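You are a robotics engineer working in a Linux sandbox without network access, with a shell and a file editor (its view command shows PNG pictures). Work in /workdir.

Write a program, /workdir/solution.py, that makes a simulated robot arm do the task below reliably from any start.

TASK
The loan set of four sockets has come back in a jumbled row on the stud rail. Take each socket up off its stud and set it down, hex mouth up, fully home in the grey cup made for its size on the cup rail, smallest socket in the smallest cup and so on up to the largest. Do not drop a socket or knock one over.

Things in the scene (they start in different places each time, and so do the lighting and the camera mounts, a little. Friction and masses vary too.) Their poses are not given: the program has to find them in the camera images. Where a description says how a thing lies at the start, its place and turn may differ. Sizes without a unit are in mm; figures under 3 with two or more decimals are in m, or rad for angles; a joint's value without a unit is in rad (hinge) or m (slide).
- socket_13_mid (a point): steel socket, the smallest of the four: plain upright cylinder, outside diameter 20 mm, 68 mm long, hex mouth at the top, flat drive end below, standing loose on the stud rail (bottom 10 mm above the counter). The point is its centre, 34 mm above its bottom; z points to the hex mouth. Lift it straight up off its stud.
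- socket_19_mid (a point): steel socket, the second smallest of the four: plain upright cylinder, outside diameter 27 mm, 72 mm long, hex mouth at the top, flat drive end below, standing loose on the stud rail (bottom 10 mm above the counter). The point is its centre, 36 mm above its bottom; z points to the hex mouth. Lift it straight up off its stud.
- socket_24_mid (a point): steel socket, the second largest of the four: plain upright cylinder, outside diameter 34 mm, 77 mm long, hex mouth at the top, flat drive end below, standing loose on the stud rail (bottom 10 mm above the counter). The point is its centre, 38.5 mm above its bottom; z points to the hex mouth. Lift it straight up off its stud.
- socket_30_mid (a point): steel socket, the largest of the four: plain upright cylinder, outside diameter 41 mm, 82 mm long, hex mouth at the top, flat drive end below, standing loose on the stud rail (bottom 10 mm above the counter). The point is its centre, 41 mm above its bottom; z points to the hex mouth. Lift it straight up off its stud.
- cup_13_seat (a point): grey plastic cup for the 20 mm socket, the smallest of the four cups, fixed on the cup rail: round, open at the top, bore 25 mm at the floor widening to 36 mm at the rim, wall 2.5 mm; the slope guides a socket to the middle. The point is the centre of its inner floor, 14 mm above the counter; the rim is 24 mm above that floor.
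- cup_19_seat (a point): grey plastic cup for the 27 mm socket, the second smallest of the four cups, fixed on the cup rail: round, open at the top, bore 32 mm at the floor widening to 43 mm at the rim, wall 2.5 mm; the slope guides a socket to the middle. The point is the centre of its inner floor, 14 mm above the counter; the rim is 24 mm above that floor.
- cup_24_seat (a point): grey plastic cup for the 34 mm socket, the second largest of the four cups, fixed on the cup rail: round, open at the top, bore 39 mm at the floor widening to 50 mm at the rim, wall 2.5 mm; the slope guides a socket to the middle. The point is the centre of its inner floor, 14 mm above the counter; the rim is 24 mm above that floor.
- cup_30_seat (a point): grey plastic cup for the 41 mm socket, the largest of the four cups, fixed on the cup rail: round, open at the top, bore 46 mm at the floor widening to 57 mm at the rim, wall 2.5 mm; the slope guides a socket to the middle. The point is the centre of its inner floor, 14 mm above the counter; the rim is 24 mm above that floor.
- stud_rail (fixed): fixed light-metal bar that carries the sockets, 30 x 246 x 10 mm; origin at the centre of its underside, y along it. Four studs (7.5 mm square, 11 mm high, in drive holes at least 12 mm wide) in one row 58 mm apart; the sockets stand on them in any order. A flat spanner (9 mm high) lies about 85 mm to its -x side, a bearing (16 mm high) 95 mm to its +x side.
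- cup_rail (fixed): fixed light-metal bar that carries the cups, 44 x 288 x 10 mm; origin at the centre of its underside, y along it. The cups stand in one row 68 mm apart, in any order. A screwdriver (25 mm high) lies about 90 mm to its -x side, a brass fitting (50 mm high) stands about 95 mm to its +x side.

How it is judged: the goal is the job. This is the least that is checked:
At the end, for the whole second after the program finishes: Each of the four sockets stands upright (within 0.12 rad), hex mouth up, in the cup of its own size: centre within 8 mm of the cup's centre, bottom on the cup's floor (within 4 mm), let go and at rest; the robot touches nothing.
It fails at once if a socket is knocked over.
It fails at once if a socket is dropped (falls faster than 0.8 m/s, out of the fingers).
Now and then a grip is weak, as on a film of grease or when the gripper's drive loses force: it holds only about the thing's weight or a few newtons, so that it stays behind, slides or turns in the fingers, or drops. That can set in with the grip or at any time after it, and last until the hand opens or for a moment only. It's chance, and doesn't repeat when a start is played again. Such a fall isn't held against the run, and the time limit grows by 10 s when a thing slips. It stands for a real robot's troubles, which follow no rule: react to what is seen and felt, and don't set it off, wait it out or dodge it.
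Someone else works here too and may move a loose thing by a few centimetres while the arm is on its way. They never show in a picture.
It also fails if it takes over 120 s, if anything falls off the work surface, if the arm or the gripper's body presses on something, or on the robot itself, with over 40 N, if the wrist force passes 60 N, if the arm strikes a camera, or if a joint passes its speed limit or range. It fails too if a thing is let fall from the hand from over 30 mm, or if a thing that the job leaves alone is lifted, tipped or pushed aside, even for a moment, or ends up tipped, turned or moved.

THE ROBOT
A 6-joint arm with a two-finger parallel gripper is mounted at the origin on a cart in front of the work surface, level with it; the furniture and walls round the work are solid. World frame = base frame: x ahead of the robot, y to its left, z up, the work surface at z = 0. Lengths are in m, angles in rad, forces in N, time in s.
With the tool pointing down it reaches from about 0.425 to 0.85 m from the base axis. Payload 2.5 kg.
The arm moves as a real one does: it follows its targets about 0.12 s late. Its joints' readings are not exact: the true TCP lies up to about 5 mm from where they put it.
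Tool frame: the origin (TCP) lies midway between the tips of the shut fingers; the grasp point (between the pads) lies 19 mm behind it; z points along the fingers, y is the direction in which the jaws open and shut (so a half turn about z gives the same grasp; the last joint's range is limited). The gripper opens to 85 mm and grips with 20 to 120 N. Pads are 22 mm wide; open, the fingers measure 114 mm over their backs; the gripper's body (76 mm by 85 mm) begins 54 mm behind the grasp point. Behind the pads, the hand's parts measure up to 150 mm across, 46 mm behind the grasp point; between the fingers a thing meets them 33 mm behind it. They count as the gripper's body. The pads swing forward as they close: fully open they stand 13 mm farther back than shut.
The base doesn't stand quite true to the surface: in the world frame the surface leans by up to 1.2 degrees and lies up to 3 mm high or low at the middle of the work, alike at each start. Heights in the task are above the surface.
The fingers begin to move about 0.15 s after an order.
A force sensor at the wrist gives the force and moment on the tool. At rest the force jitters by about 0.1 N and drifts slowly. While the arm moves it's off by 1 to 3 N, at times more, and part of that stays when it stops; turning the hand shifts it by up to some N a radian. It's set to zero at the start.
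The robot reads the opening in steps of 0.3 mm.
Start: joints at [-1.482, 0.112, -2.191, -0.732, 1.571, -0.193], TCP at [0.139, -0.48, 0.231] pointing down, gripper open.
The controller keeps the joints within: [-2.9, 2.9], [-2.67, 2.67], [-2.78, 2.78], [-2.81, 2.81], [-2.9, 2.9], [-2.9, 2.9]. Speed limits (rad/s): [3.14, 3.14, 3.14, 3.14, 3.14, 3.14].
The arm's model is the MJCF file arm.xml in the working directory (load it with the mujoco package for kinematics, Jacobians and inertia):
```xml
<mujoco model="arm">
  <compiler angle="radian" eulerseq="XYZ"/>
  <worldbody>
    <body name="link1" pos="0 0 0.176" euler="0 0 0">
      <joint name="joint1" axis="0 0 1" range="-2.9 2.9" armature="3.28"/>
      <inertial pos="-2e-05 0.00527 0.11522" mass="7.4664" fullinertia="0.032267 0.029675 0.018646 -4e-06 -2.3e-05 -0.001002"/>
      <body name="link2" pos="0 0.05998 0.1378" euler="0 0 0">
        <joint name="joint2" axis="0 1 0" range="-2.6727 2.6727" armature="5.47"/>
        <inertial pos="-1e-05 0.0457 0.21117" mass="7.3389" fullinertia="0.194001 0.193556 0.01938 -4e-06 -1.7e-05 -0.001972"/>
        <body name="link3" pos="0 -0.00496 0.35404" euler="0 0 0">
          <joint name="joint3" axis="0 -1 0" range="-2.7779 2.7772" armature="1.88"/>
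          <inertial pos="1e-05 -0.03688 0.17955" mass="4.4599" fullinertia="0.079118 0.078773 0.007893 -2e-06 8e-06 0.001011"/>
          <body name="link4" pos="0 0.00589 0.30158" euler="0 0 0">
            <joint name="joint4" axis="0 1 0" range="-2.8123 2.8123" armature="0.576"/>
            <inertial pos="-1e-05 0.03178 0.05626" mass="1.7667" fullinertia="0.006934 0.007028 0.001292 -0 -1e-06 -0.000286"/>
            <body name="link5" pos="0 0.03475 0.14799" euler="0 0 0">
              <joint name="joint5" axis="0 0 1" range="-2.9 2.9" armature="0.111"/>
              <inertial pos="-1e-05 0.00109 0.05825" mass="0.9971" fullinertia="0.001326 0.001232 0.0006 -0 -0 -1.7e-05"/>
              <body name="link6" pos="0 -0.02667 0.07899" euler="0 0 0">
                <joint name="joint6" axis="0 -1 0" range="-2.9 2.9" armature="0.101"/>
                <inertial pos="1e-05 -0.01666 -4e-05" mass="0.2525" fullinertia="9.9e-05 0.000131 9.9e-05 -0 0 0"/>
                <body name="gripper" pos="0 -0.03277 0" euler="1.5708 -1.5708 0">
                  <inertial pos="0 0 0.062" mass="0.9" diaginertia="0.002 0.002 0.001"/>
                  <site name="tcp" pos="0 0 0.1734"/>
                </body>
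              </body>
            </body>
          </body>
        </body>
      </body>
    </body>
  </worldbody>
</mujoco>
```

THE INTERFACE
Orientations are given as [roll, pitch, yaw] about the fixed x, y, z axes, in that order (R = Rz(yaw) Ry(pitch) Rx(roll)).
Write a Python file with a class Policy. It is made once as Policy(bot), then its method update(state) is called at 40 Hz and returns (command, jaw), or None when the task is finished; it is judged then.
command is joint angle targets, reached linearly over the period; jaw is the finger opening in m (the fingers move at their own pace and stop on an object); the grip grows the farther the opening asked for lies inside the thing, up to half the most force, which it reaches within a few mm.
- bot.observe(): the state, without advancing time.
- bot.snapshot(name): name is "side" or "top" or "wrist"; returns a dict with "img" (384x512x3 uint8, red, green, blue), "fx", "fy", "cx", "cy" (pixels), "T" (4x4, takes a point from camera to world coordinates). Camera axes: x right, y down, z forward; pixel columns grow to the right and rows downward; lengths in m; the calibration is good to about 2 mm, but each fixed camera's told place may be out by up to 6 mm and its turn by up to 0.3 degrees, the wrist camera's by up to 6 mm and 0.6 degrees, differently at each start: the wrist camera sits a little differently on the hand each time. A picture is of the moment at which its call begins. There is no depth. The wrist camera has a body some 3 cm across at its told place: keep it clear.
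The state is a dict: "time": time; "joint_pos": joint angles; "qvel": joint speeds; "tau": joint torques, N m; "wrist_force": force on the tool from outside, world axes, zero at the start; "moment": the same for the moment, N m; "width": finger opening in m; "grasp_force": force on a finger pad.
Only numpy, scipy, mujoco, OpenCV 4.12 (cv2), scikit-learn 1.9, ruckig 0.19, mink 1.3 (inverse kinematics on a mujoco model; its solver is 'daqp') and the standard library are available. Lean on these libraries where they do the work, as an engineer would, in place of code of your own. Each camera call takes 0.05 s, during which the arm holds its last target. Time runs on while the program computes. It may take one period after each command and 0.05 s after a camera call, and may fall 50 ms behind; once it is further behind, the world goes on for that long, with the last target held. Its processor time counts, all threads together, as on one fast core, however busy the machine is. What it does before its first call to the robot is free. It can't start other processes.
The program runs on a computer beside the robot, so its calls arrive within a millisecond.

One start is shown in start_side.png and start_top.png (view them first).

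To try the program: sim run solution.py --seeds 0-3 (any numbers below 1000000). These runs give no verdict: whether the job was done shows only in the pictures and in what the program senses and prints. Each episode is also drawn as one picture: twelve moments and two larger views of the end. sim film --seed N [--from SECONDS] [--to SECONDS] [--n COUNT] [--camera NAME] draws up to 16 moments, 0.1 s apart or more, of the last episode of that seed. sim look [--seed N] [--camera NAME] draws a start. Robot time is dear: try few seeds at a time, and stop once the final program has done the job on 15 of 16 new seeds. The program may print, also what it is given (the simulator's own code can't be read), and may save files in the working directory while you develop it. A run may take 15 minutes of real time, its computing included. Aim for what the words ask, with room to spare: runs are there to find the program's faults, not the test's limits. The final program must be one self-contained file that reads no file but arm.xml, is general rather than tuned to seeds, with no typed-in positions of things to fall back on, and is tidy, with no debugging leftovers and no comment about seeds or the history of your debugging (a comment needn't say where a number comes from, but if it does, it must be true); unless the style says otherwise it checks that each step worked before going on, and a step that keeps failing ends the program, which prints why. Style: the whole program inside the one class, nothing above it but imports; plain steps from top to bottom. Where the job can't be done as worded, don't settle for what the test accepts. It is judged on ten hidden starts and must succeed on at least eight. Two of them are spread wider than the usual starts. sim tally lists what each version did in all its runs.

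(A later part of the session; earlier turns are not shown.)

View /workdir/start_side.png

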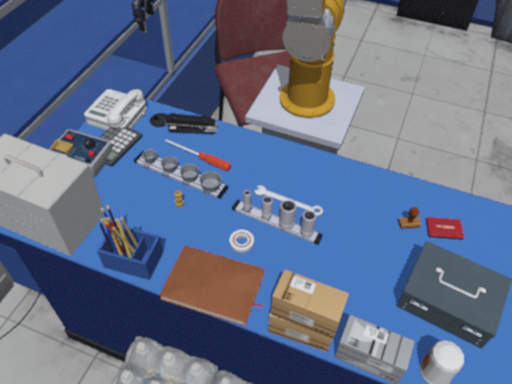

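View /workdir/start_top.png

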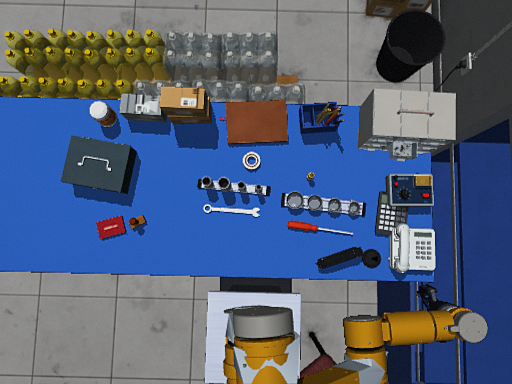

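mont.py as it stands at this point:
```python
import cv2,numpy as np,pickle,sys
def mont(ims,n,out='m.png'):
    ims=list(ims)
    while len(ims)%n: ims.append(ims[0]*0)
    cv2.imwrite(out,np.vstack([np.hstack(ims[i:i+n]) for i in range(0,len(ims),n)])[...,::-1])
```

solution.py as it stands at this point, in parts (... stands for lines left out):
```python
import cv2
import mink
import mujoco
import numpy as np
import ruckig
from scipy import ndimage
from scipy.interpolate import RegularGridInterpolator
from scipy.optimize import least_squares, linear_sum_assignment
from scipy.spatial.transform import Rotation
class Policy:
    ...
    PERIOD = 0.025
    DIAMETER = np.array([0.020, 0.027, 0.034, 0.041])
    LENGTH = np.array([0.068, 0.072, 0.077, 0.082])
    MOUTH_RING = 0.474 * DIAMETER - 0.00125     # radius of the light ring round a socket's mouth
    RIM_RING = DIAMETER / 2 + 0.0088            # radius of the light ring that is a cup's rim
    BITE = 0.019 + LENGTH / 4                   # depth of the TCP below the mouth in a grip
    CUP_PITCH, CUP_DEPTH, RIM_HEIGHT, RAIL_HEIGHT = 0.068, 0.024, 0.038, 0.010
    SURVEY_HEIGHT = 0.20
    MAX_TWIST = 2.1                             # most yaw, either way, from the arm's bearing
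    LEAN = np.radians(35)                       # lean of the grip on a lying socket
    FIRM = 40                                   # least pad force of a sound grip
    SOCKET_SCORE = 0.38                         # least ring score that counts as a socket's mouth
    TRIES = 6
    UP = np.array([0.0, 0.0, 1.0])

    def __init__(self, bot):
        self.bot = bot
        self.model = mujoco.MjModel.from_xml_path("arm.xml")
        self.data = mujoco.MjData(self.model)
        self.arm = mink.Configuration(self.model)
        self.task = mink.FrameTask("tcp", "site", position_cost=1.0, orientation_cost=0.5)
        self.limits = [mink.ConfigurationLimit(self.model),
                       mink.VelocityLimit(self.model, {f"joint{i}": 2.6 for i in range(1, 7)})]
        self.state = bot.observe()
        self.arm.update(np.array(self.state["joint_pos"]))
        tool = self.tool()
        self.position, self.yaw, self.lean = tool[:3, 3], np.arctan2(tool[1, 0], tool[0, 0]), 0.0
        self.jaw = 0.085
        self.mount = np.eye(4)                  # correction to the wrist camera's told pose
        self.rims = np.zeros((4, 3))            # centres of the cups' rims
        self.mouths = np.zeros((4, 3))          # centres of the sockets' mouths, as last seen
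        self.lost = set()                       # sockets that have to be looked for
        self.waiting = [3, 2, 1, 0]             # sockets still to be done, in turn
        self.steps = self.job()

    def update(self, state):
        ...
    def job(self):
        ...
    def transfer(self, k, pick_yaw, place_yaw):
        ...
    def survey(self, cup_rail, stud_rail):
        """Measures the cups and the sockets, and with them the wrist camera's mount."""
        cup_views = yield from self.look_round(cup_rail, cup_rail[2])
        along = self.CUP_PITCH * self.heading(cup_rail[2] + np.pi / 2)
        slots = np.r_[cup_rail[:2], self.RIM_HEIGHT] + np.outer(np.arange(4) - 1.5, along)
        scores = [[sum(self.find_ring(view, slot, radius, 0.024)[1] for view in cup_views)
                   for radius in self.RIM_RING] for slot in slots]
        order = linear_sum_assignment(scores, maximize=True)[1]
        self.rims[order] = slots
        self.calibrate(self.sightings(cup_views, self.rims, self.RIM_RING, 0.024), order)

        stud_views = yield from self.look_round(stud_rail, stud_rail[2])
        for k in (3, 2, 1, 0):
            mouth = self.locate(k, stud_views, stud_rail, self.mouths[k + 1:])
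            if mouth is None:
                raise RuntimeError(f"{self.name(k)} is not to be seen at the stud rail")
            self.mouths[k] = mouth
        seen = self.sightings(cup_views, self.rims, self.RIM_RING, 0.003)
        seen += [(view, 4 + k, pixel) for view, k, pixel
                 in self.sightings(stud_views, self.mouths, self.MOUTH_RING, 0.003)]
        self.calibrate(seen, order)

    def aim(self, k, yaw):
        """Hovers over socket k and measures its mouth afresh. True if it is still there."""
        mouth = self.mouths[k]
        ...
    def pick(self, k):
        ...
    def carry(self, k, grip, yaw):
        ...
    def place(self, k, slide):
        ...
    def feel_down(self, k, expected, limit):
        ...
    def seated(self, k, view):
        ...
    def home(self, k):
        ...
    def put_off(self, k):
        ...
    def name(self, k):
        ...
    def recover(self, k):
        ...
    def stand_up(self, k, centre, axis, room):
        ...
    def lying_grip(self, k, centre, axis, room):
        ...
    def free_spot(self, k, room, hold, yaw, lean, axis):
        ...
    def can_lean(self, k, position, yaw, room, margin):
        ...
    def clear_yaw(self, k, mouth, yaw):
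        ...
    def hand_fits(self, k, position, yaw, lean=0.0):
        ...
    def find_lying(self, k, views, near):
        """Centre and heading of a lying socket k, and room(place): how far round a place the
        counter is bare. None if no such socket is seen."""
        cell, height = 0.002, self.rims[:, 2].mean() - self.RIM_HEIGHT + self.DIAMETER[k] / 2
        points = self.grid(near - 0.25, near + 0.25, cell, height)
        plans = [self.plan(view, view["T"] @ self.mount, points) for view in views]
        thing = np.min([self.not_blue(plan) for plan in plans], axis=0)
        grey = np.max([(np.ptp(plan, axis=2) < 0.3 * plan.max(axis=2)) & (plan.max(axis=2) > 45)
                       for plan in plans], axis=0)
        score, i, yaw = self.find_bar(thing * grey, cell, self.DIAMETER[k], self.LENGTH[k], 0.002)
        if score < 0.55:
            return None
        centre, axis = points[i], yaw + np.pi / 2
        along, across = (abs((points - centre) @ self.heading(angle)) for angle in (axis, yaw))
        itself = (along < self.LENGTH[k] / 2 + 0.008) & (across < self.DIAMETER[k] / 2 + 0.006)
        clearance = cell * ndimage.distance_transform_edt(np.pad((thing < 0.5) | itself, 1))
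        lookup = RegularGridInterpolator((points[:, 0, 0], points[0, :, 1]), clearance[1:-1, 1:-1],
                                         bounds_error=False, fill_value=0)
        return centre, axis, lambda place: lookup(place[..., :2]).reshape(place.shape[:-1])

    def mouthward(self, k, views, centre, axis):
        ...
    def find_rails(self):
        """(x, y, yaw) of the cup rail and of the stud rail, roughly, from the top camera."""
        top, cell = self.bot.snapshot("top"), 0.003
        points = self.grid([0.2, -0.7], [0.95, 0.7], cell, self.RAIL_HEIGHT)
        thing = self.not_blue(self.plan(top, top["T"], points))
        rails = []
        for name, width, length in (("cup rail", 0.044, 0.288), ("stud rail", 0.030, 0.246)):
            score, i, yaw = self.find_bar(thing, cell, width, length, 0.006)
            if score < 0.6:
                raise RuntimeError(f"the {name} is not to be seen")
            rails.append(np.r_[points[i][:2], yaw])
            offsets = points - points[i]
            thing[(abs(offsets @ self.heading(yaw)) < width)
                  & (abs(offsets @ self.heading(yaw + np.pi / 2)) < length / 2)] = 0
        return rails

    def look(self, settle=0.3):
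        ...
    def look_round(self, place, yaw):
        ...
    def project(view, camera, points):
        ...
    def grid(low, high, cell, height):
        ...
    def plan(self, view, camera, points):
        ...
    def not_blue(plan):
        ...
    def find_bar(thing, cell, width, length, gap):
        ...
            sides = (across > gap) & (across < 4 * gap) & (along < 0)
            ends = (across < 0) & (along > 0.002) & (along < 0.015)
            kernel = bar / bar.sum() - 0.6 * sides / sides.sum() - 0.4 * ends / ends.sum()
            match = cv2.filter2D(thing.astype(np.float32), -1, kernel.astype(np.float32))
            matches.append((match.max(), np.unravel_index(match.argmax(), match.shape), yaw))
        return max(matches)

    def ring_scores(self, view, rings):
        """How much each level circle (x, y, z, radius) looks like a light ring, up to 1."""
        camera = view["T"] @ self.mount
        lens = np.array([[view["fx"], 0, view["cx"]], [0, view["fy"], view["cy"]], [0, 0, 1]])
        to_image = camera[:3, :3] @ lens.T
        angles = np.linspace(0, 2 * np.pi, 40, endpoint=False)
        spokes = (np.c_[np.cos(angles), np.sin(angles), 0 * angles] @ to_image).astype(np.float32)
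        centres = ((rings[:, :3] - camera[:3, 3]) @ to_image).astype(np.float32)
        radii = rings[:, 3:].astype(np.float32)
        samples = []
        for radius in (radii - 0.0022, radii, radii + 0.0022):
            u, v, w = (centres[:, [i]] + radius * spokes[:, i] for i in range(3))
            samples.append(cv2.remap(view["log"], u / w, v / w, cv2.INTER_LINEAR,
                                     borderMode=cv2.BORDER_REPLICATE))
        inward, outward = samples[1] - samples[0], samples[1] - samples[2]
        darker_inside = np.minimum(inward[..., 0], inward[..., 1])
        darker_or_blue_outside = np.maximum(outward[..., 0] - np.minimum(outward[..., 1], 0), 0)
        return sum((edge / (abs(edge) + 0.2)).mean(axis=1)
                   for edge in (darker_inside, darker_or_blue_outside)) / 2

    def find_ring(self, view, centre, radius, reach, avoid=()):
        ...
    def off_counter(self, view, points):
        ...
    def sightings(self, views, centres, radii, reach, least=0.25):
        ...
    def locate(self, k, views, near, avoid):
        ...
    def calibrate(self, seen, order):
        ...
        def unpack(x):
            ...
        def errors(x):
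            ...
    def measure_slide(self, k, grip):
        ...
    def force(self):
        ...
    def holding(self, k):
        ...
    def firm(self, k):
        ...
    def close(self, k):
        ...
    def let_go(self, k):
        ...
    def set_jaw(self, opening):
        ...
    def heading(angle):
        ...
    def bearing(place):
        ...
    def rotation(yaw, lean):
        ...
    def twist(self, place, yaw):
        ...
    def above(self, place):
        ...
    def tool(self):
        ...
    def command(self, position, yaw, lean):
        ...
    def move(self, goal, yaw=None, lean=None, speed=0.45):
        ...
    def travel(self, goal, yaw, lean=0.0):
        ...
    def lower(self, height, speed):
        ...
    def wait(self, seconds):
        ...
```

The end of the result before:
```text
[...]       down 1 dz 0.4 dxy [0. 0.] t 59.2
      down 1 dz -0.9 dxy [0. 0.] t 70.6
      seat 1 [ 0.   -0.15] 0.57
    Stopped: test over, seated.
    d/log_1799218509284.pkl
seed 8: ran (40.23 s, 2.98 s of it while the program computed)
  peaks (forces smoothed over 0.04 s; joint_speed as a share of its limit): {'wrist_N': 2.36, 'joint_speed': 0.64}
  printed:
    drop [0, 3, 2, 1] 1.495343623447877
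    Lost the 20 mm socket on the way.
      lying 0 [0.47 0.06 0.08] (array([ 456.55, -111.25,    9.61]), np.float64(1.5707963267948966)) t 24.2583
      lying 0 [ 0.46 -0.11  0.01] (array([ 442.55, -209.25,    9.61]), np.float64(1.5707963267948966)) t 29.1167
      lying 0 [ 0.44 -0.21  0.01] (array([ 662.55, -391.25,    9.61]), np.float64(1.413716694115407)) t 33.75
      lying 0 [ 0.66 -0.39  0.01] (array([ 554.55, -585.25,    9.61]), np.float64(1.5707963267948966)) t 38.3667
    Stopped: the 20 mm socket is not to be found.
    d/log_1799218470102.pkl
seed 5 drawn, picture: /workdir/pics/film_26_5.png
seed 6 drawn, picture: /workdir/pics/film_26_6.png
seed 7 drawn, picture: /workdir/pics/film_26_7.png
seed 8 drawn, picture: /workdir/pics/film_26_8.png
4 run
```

```bash
cd /workdir; cat > ly.py <<'E'
from solution import *
import pickle,glob,sys
from mont import mont
np.set_printoptions(precision=2,suppress=True,linewidth=170)
class B:
    def observe(s): return dict(joint_pos=[-1.482, 0.112, -2.191, -0.732, 1.571, -0.193])
p=Policy(B()); o=[]
fb=Policy.find_bar
def spy(thing,*a):
    r=fb(thing,*a); print(np.round(r[0],2),end=' '); im=np.dstack([thing*255]*3).astype(np.uint8)[:250,:250].copy(); cv2.circle(im,(int(r[1][1]),int(r[1][0])),4,(255,0,0),-1); o.append(im[::-1,::-1]); return r
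p.find_bar=spy
for f in sorted(glob.glob('d/log_*')):
    X=pickle.load(open(f,'rb'))
    if len(X)<6 or not X[5]: continue
    p.mount,p.rims=X[2:4]; print('\n',f)
    for k,views,near,m in X[5][:4]:
        p.mouths=m; r=p.find_lying(k,views,near); print(k,r and r[0]*1e3)
mont(o,7,'m1.png')
C=pickle.load(open('d/log_1799218470102.pkl','rb'))[5]
mont([c['img'] for c in C[0][1]+C[2][1]],3)
E
python ly.py
```

View /workdir/m.png

View /workdir/m1.png

View /workdir/pics/film_26_8.png

```text

 d/log_1799218126249.pkl
0.91 2 [518.7   55.94  14.61]
0.91 2 [518.7   55.94  14.61]
0.92 2 [518.7   55.94  14.61]
0.92 2 [518.7   55.94  14.61]

 d/log_1799218176567.pkl
0.65 0 [ 450.59 -135.13    9.72]
0.98 0 [637.75  85.02   9.72]
0.96 0 [635.75  85.02   9.72]
0.95 0 [635.75  85.02   9.72]

 d/log_1799218470102.pkl
0.55 0 [ 456.55 -111.25    9.61]
0.61 0 [ 442.55 -209.25    9.61]
0.78 0 [ 662.55 -391.25    9.61]
0.64 0 [ 554.55 -585.25    9.61]

 d/log_1799218506060.pkl
0.95 3 [ 586.96 -105.58   24.29]
0.95 3 [ 584.96 -105.58   24.29]
0.95 3 [ 583.09 -106.49   24.29]

 d/log_1799218509284.pkl
0.95 1 [629.87 -54.94  13.77]
0.95 1 [627.87 -52.94  13.77]
0.97 1 [607.04 -52.82  13.77]

 d/log_1799218527667.pkl
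0.96 2 [622.64  13.94  14.7 ]
0.98 2 [622.64  15.94  14.7 ]
0.96 2 [602.66  27.29  14.7 ]
0.94 2 [602.66  27.29  14.7 ]
```

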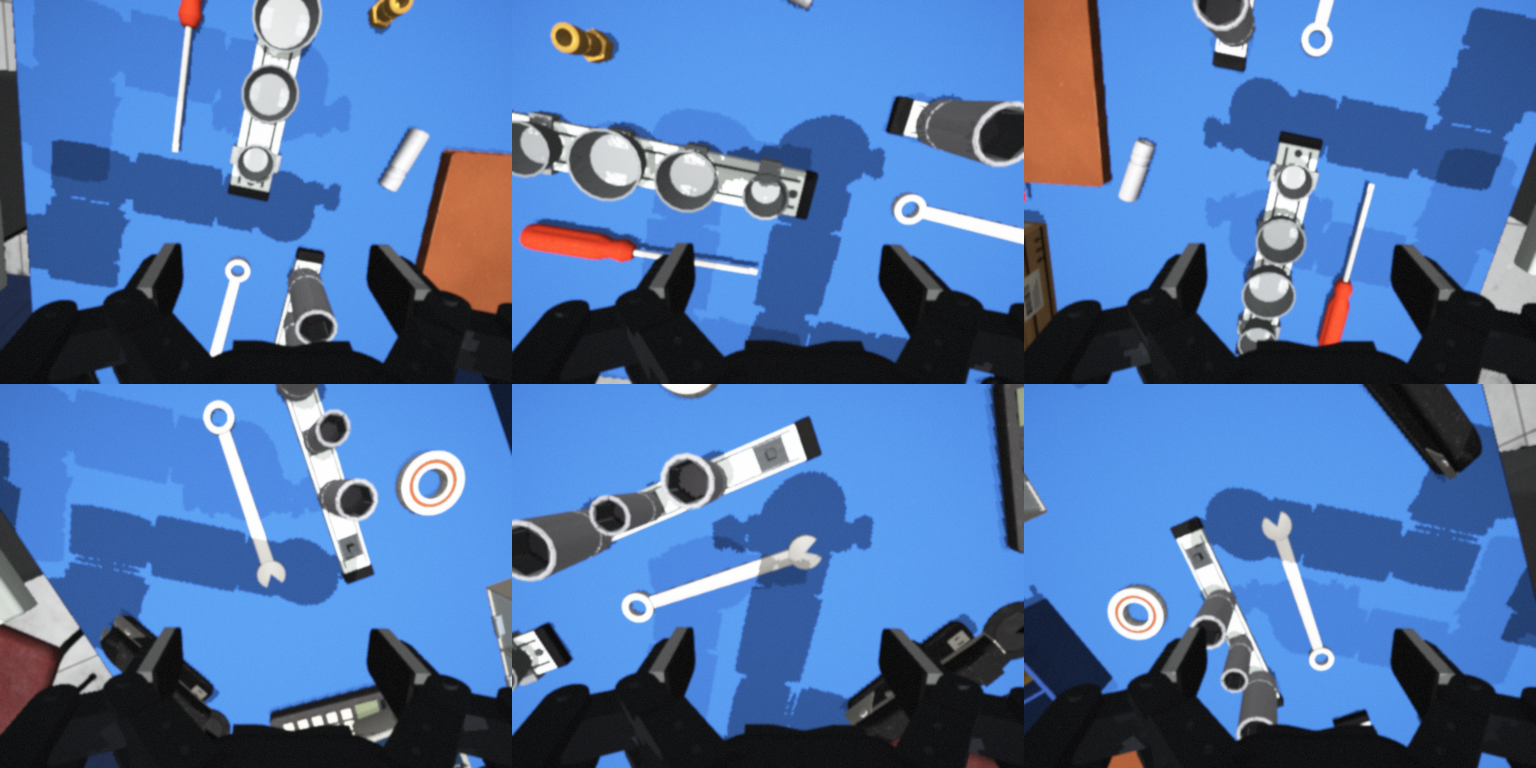

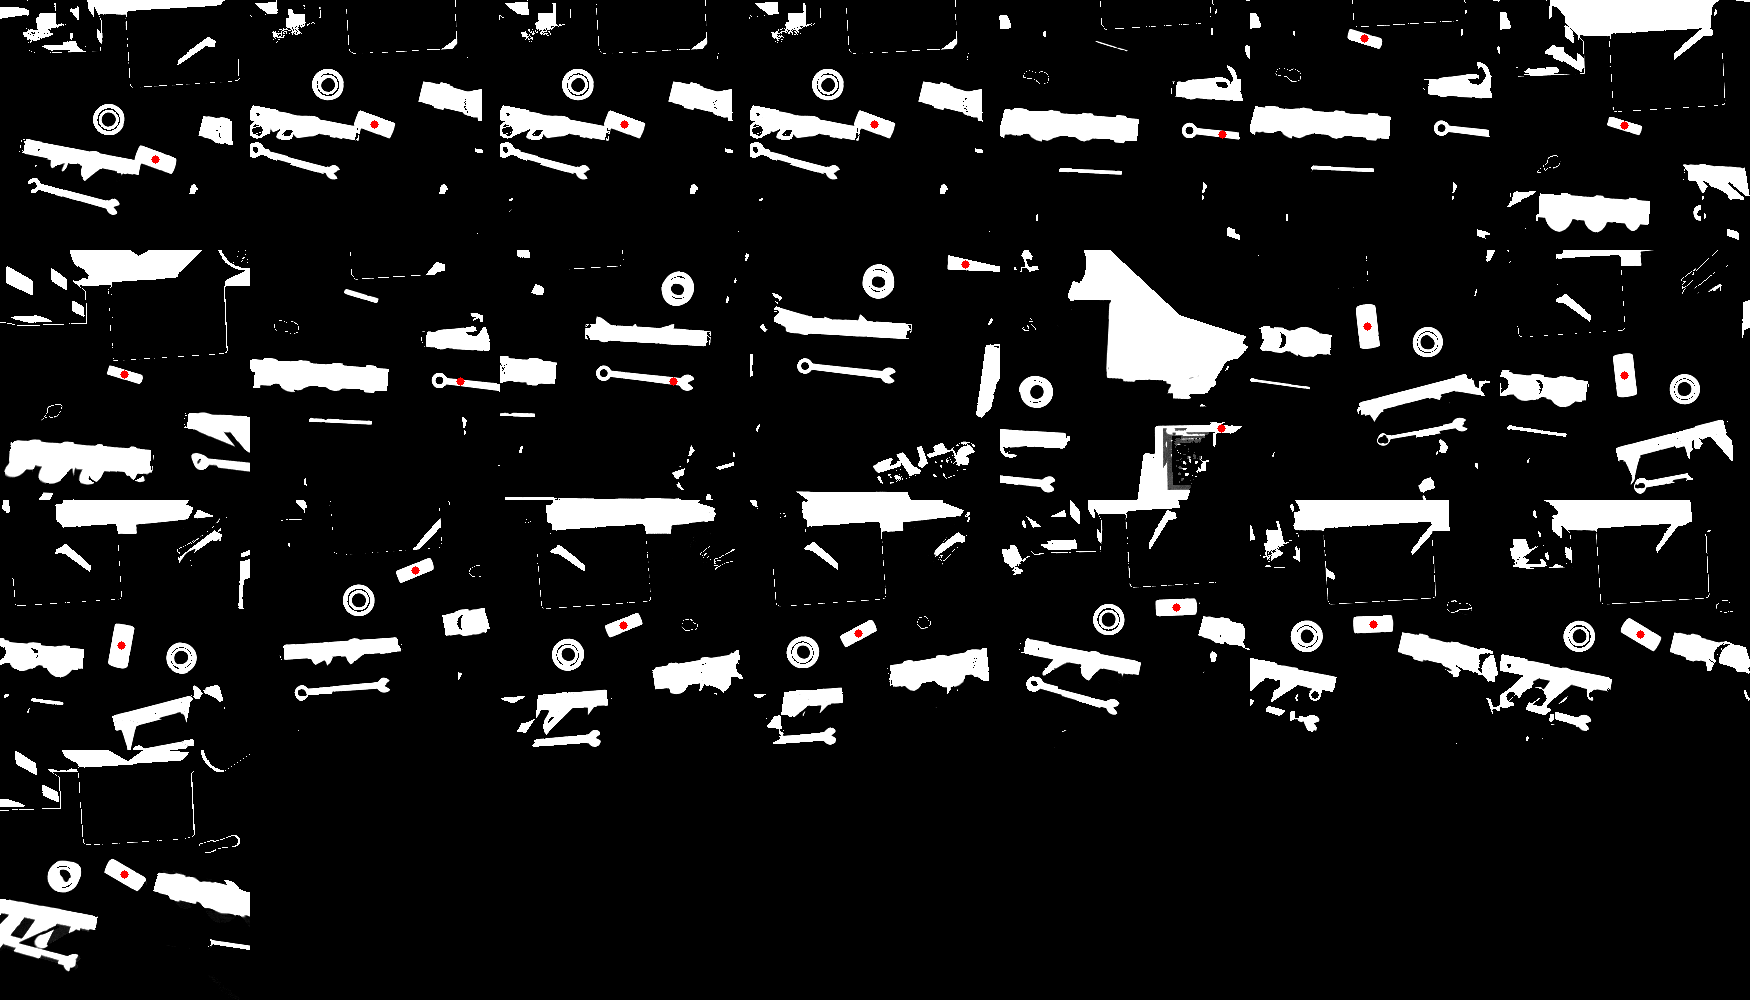

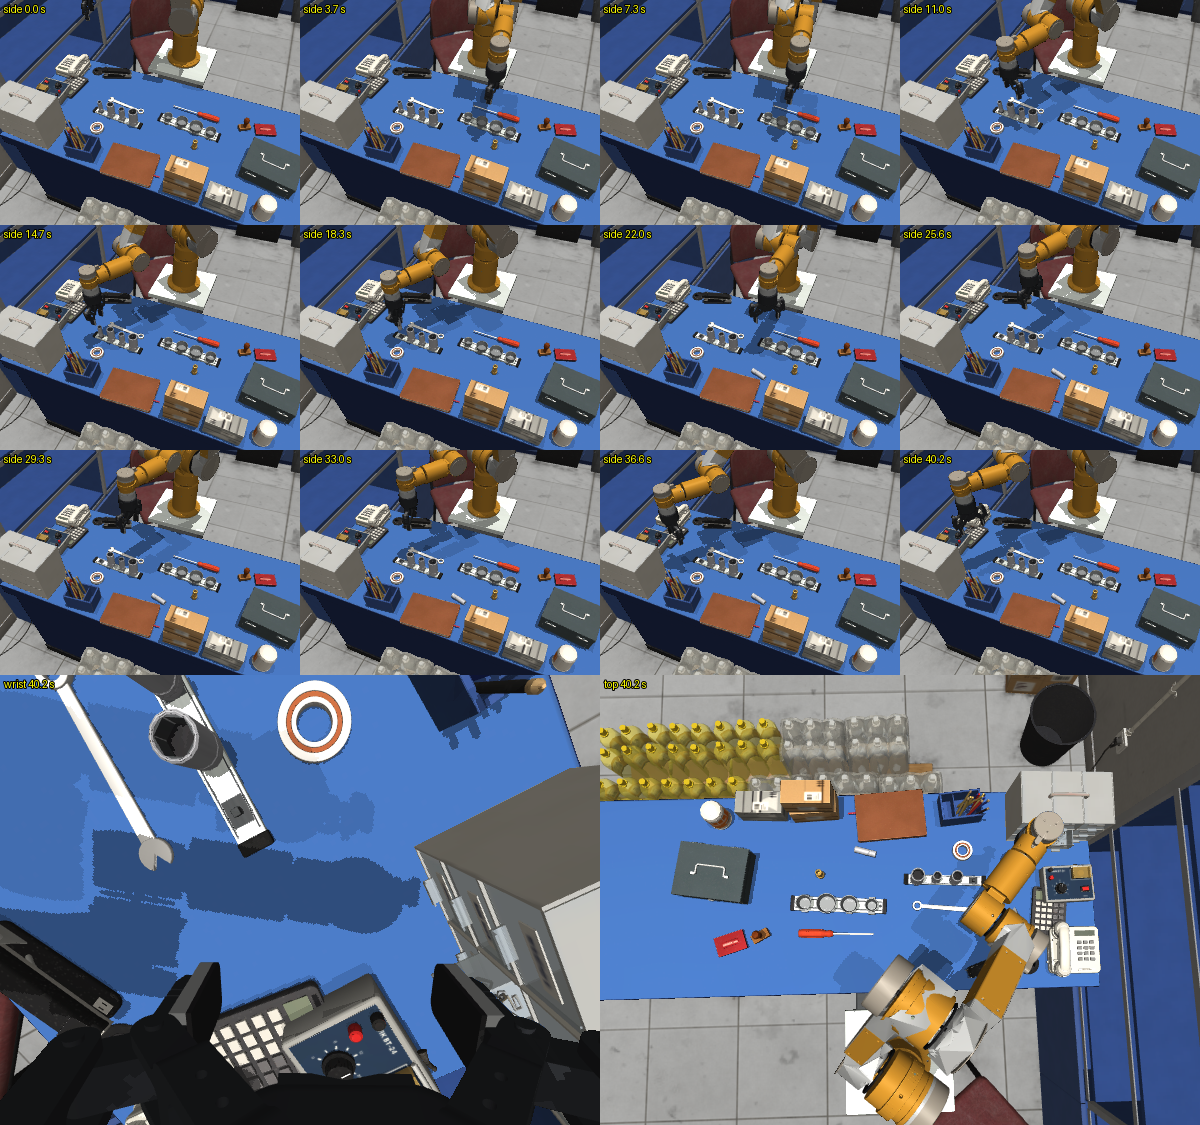

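```bash
cd /workdir; python - <<'E'
s=open('solution.py').read()
def rep(a,b):
    global s
    assert s.count(a)==1,a
    s=s.replace(a,b)
rep("""    SURVEY_HEIGHT = 0.20
""","""    CUP_RAIL_SIZE, STUD_RAIL_SIZE = (0.044, 0.288), (0.030, 0.246)
    SURVEY_HEIGHT = 0.20
""")
rep("""        self.lost = set() ""","""        self.rails = []                         # centre, yaw and size of each rail, as surveyed
        self.lost = set() """)
rep("""        self.calibrate(seen, order)

    def aim""","""        self.calibrate(seen, order)
        for row, size in ((self.rims, self.CUP_RAIL_SIZE), (self.mouths, self.STUD_RAIL_SIZE)):
            self.rails.append((row.mean(axis=0), self.bearing(row[1] - row[0]) + np.pi / 2, size))

    def aim""")
rep("""self.bearing(row[1] - row[0]) + np.pi / 2, size))""","""self.bearing(across), size))""")
rep("""            self.rails.append((row.mean""","""            across = np.linalg.svd((row - row.mean(axis=0))[:, :2])[2][1]
            self.rails.append((row.mean""")
rep("""        score, i, yaw = self.find_bar(thing * grey, cell, self.DIAMETER[k], self.LENGTH[k], 0.002)
        if score < 0.55:
            return None
        centre, axis = points[i], yaw + np.pi / 2
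        along, across = (abs((points - centre) @ self.heading(angle)) for angle in (axis, yaw))
        itself = (along < self.LENGTH[k] / 2 + 0.008) & (across < self.DIAMETER[k] / 2 + 0.006)
""","""        for rail in self.rails:
            grey &= ~self.on_bar(points, *rail, 0.002)
        size = self.DIAMETER[k], self.LENGTH[k]
        score, i, yaw = self.find_bar(thing * grey, cell, *size, 0.002)
        if score < 0.8:
            return None
        centre, axis = points[i], yaw + np.pi / 2
        itself = self.on_bar(points, centre, yaw, size, 0.006)
""")
rep("""        for name, width, length in (("cup rail", 0.044, 0.288), ("stud rail", 0.030, 0.246)):
            score, i, yaw = self.find_bar(thing, cell, width, length, 0.006)""","""        for name, size in (("cup rail", self.CUP_RAIL_SIZE), ("stud rail", self.STUD_RAIL_SIZE)):
            score, i, yaw = self.find_bar(thing, cell, *size, 0.006)""")
rep("""            offsets = points - points[i]
            thing[(abs(offsets @ self.heading(yaw)) < width)
                  & (abs(offsets @ self.heading(yaw + np.pi / 2)) < length / 2)] = 0
""","""            thing[self.on_bar(points, points[i], yaw, size, 0.01)] = 0
""")
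rep("""    def ring_scores(""",'''    def on_bar(self, points, centre, yaw, size, margin):
        """Which points lie on a bar of that width and length, or within a margin of it."""
        axes = np.c_[self.heading(yaw), self.heading(yaw + np.pi / 2)]
        return (abs((points - centre) @ axes) < np.divide(size, 2) + margin).all(axis=-1)

    def ring_scores(''')
open('solution.py','w').write(s)
E
cat > off.txt <<'E'
_Q=Policy
class Policy(_Q):
    def place(s,k,slide):
        a,b={3:(0,0.006),2:(0.012,0),1:(-0.012,0),0:(0.005,0.003)}[k]
        yield from s.move(s.position+a*s.heading(s.yaw)+b*s.heading(s.yaw+np.pi/2)); yield from s.wait(0.4)
        yield from super().place(k,slide)
E
cat solution.py wrap.txt off.txt > inj2.py; sim run inj2.py --seeds 11
sed -i 's/if r and k==s.k: raise/if False: raise/' drop.txt
cat solution.py wrap.txt drop.txt > inj.py; sim run inj.py --seeds 12-15
```

```text
seed 11: ran (68.97 s, 1.24 s of it while the program computed)
  peaks (forces smoothed over 0.04 s; joint_speed as a share of its limit): {'wrist_N': 12.76, 'joint_speed': 0.64}
  printed:
      down 3 dz -0.3 dxy [ 3.21 -0.64] t 23.0
      seat 3 [-2.98  1.4 ] 0.68
      down 2 dz 23.7 dxy [0. 0.] t 33.8
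      down 2 dz 23.7 dxy [0. 0.] t 35.6
      down 2 dz -0.1 dxy [0. 0.] t 39.0
      seat 2 [1.25 3.5 ] 0.67
      down 1 dz 23.1 dxy [0. 0.] t 49.3
      down 1 dz -0.6 dxy [0. 0.] t 52.7
      seat 1 [-0.15 -2.97] 0.70
      down 0 dz -1.0 dxy [ 0.32 -2.33] t 64.5
      seat 0 [-1.5   3.75] 0.72
      seat 0 [-1.5  4. ] 0.63
      seat 1 [-0.15 -3.6 ] 0.76
      seat 2 [1.1  3.37] 0.64
      seat 3 [-2.98  1.5 ] 0.58
    Done: all four sockets are seen standing in their cups.
    d/log_1799218708400.pkl
seed 11 drawn, picture: /workdir/pics/film_27_11.png
1 run
seed 12: ran (123.77 s, 2.5 s of it while the program computed)
  peaks (forces smoothed over 0.04 s; joint_speed as a share of its limit): {'wrist_N': 23.94, 'joint_speed': 0.83}
  printed:
    drop [1, 3, 2, 0] 1.0897133949498885
    Lost the 27 mm socket on the way.
      lying 1 [ 0.52 -0.01  0.08] (array([639.86,  -4.05,  15.23]), np.float64(2.303834612632515)) t 23.7167
      lying 1 [ 0.64 -0.    0.02] (array([637.86,  -4.05,  15.23]), np.float64(2.303834612632515)) t 28.3333
      mouthward 5.445427266222309
      spot (array([ 0.61, -0.01,  0.01]), np.float64(-1.023671146922879), 0.0)
    Found the 27 mm socket lying: laying it clear.
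      down 1 dz 1.1 dxy [0. 0.] t 38.8
      lying 1 [ 0.63 -0.06  0.02] (array([614.46, -24.31,  15.23]), np.float64(2.0943951023931953)) t 44.8333
      mouthward 5.235987755982988
      spot (array([ 0.61, -0.05,  0.05]), np.float64(1.6236659644637708), np.float64(-0.9599310885968813))
    Found the 27 mm socket lying: standing it up.
      down 1 dz -2.2 dxy [0. 0.] t 58.5
    Did not see the 27 mm socket where it was.
      down 1 dz -0.8 dxy [0. 0.] t 79.5
      seat 1 [ 0.3  -0.15] 0.65
      down 3 dz 0.4 dxy [0. 0.] t 91.6
      seat 3 [ 0.  -1.5] 0.65
    The grip on the 34 mm socket did not hold.
      down 2 dz -0.6 dxy [0. 0.] t 107.5
      seat 2 [ 0.   -0.48] 0.71
      down 0 dz -1.1 dxy [0. 0.] t 119.3
      seat 0 [0.38 0.37] 0.53
      seat 0 [ 0.48 -0.47] 0.65
      seat 1 [ 0.25 -0.25] 0.59
      seat 2 [-0.25 -0.62] 0.64
      seat 3 [-0.25 -1.73] 0.62
    Done: all four sockets are seen standing in their cups.
    WEAK at 53.12 after 1.23 z 194 [60.75 62.78 62.75 62.75 62.78 62.77 62.77 62.76 62.76 62.76]
    WEAK at 97.25 after 0.30 z 51 [58.53 32.41 32.05  0.    0.    0.    0.    0.    0.    0.  ]
    d/log_1799218872574.pkl
seed 13: ran (111.25 s, 2.77 s of it while the program computed)
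  peaks (forces smoothed over 0.04 s; joint_speed as a share of its limit): {'wrist_N': 21.23, 'joint_speed': 0.83}
  printed:
    drop [2, 3, 1, 0] 0.8452310880983209
    Lost the 34 mm socket on the way.
      lying 2 [0.54 0.08 0.09] (array([625.72,  39.87,  19.26]), np.float64(0.6283185307179586)) t 23.9833
      lying 2 [0.63 0.04 0.02] (array([625.72,  39.87,  19.26]), np.float64(0.6806784082777885)) t 28.55
      mouthward 0.6806784082777885
      spot (array([0.61, 0.02, 0.01]), np.float64(1.032785296211263), 0.0)
    Found the 34 mm socket lying: laying it clear.
      down 2 dz 2.9 dxy [0. 0.] t 38.5
      lying 2 [0.63 0.05 0.02] (array([605.28,  18.82,  19.26]), np.float64(0.9948376736367678)) t 44.5667
      mouthward 0.9948376736367678
      spot (array([0.6 , 0.02, 0.06]), np.float64(-1.6640094332681712), np.float64(-0.9599310885968813))
    Found the 34 mm socket lying: standing it up.
      down 2 dz -2.1 dxy [0. 0.] t 58.2
      down 2 dz -1.8 dxy [0. 0.] t 71.6
      seat 2 [0.77 0.77] 0.53
      down 3 dz 0.3 dxy [0. 0.] t 83.8
      seat 3 [ 0.  -1.4] 0.64
      down 1 dz -1.5 dxy [0. 0.] t 95.9
      seat 1 [0.48 0.48] 0.54
      down 0 dz -0.5 dxy [0. 0.] t 107.0
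      seat 0 [ 1.4  -0.47] 0.48
      seat 0 [ 0.25 -0.37] 0.52
      seat 1 [ 0.   -0.77] 0.56
      seat 2 [0.62 0.37] 0.56
      seat 3 [ 0.  -1.1] 0.60
    Done: all four sockets are seen standing in their cups.
    d/log_1799218865787.pkl
seed 14: ran (112.47 s, 2.94 s of it while the program computed)
  peaks (forces smoothed over 0.04 s; joint_speed as a share of its limit): {'wrist_N': 24.6, 'joint_speed': 0.83}
  printed:
    drop [1, 3, 2, 0] 0.884273266584473
    Lost the 27 mm socket on the way.
      lying 1 [0.56 0.08 0.08] (array([625.23,  10.72,  13.81]), np.float64(0.05235987755982996)) t 24.5583
      lying 1 [0.63 0.01 0.01] (array([625.23,  10.72,  13.81]), np.float64(0.05235987755982996)) t 29.1083
      mouthward 0.05235987755982996
      spot (array([0.61, 0.02, 0.01]), np.float64(1.0342177932492396), 0.0)
    Found the 27 mm socket lying: laying it clear.
      down 1 dz -0.1 dxy [0. 0.] t 39.9
      lying 1 [0.62 0.05 0.01] (array([605.48,  21.55,  13.81]), np.float64(1.0471975511965979)) t 45.9
      mouthward 1.0471975511965979
      spot (array([0.6 , 0.01, 0.05]), np.float64(-1.6767363272140368), np.float64(-0.9599310885968813))
    Found the 27 mm socket lying: standing it up.
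      down 1 dz 1.0 dxy [0. 0.] t 59.1
      down 1 dz 0.3 dxy [0. 0.] t 72.4
      seat 1 [ 0.25 -1.1 ] 0.59
      down 3 dz 0.5 dxy [0. 0.] t 84.4
      seat 3 [ 0.15 -1.1 ] 0.58
      down 2 dz -0.3 dxy [0. 0.] t 96.6
      seat 2 [-0.15 -0.77] 0.64
      down 0 dz -0.3 dxy [0. 0.] t 108.2
      seat 0 [ 0.87 -0.62] 0.49
      seat 0 [ 0.   -0.77] 0.46
      seat 1 [ 0.15 -1.25] 0.55
      seat 2 [-0.25 -0.48] 0.64
      seat 3 [ 0.38 -0.88] 0.53
    Done: all four sockets are seen standing in their cups.
    d/log_1799218860455.pkl
seed 15: ran (38.52 s, 3.57 s of it while the program computed)
  peaks (forces smoothed over 0.04 s; joint_speed as a share of its limit): {'wrist_N': 4.22, 'joint_speed': 0.64}
  printed:
    drop [3, 2, 1, 0] 1.3036171245421562
    Lost the 41 mm socket on the way.
      lying 3 [0.54 0.11 0.09] None t 24.1667
      lying 3 [0.54 0.12 0.07] None t 28.475
      lying 3 [0.54 0.12 0.05] None t 32.55
      lying 3 [0.54 0.13 0.05] None t 36.775
    Stopped: the 41 mm socket is not to be found.
    d/log_1799218780468.pkl
seed 12 drawn, picture: /workdir/pics/film_31_12.png
seed 13 drawn, picture: /workdir/pics/film_31_13.png
seed 14 drawn, picture: /workdir/pics/film_31_14.png
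seed 15 drawn, picture: /workdir/pics/film_31_15.png
4 run
```

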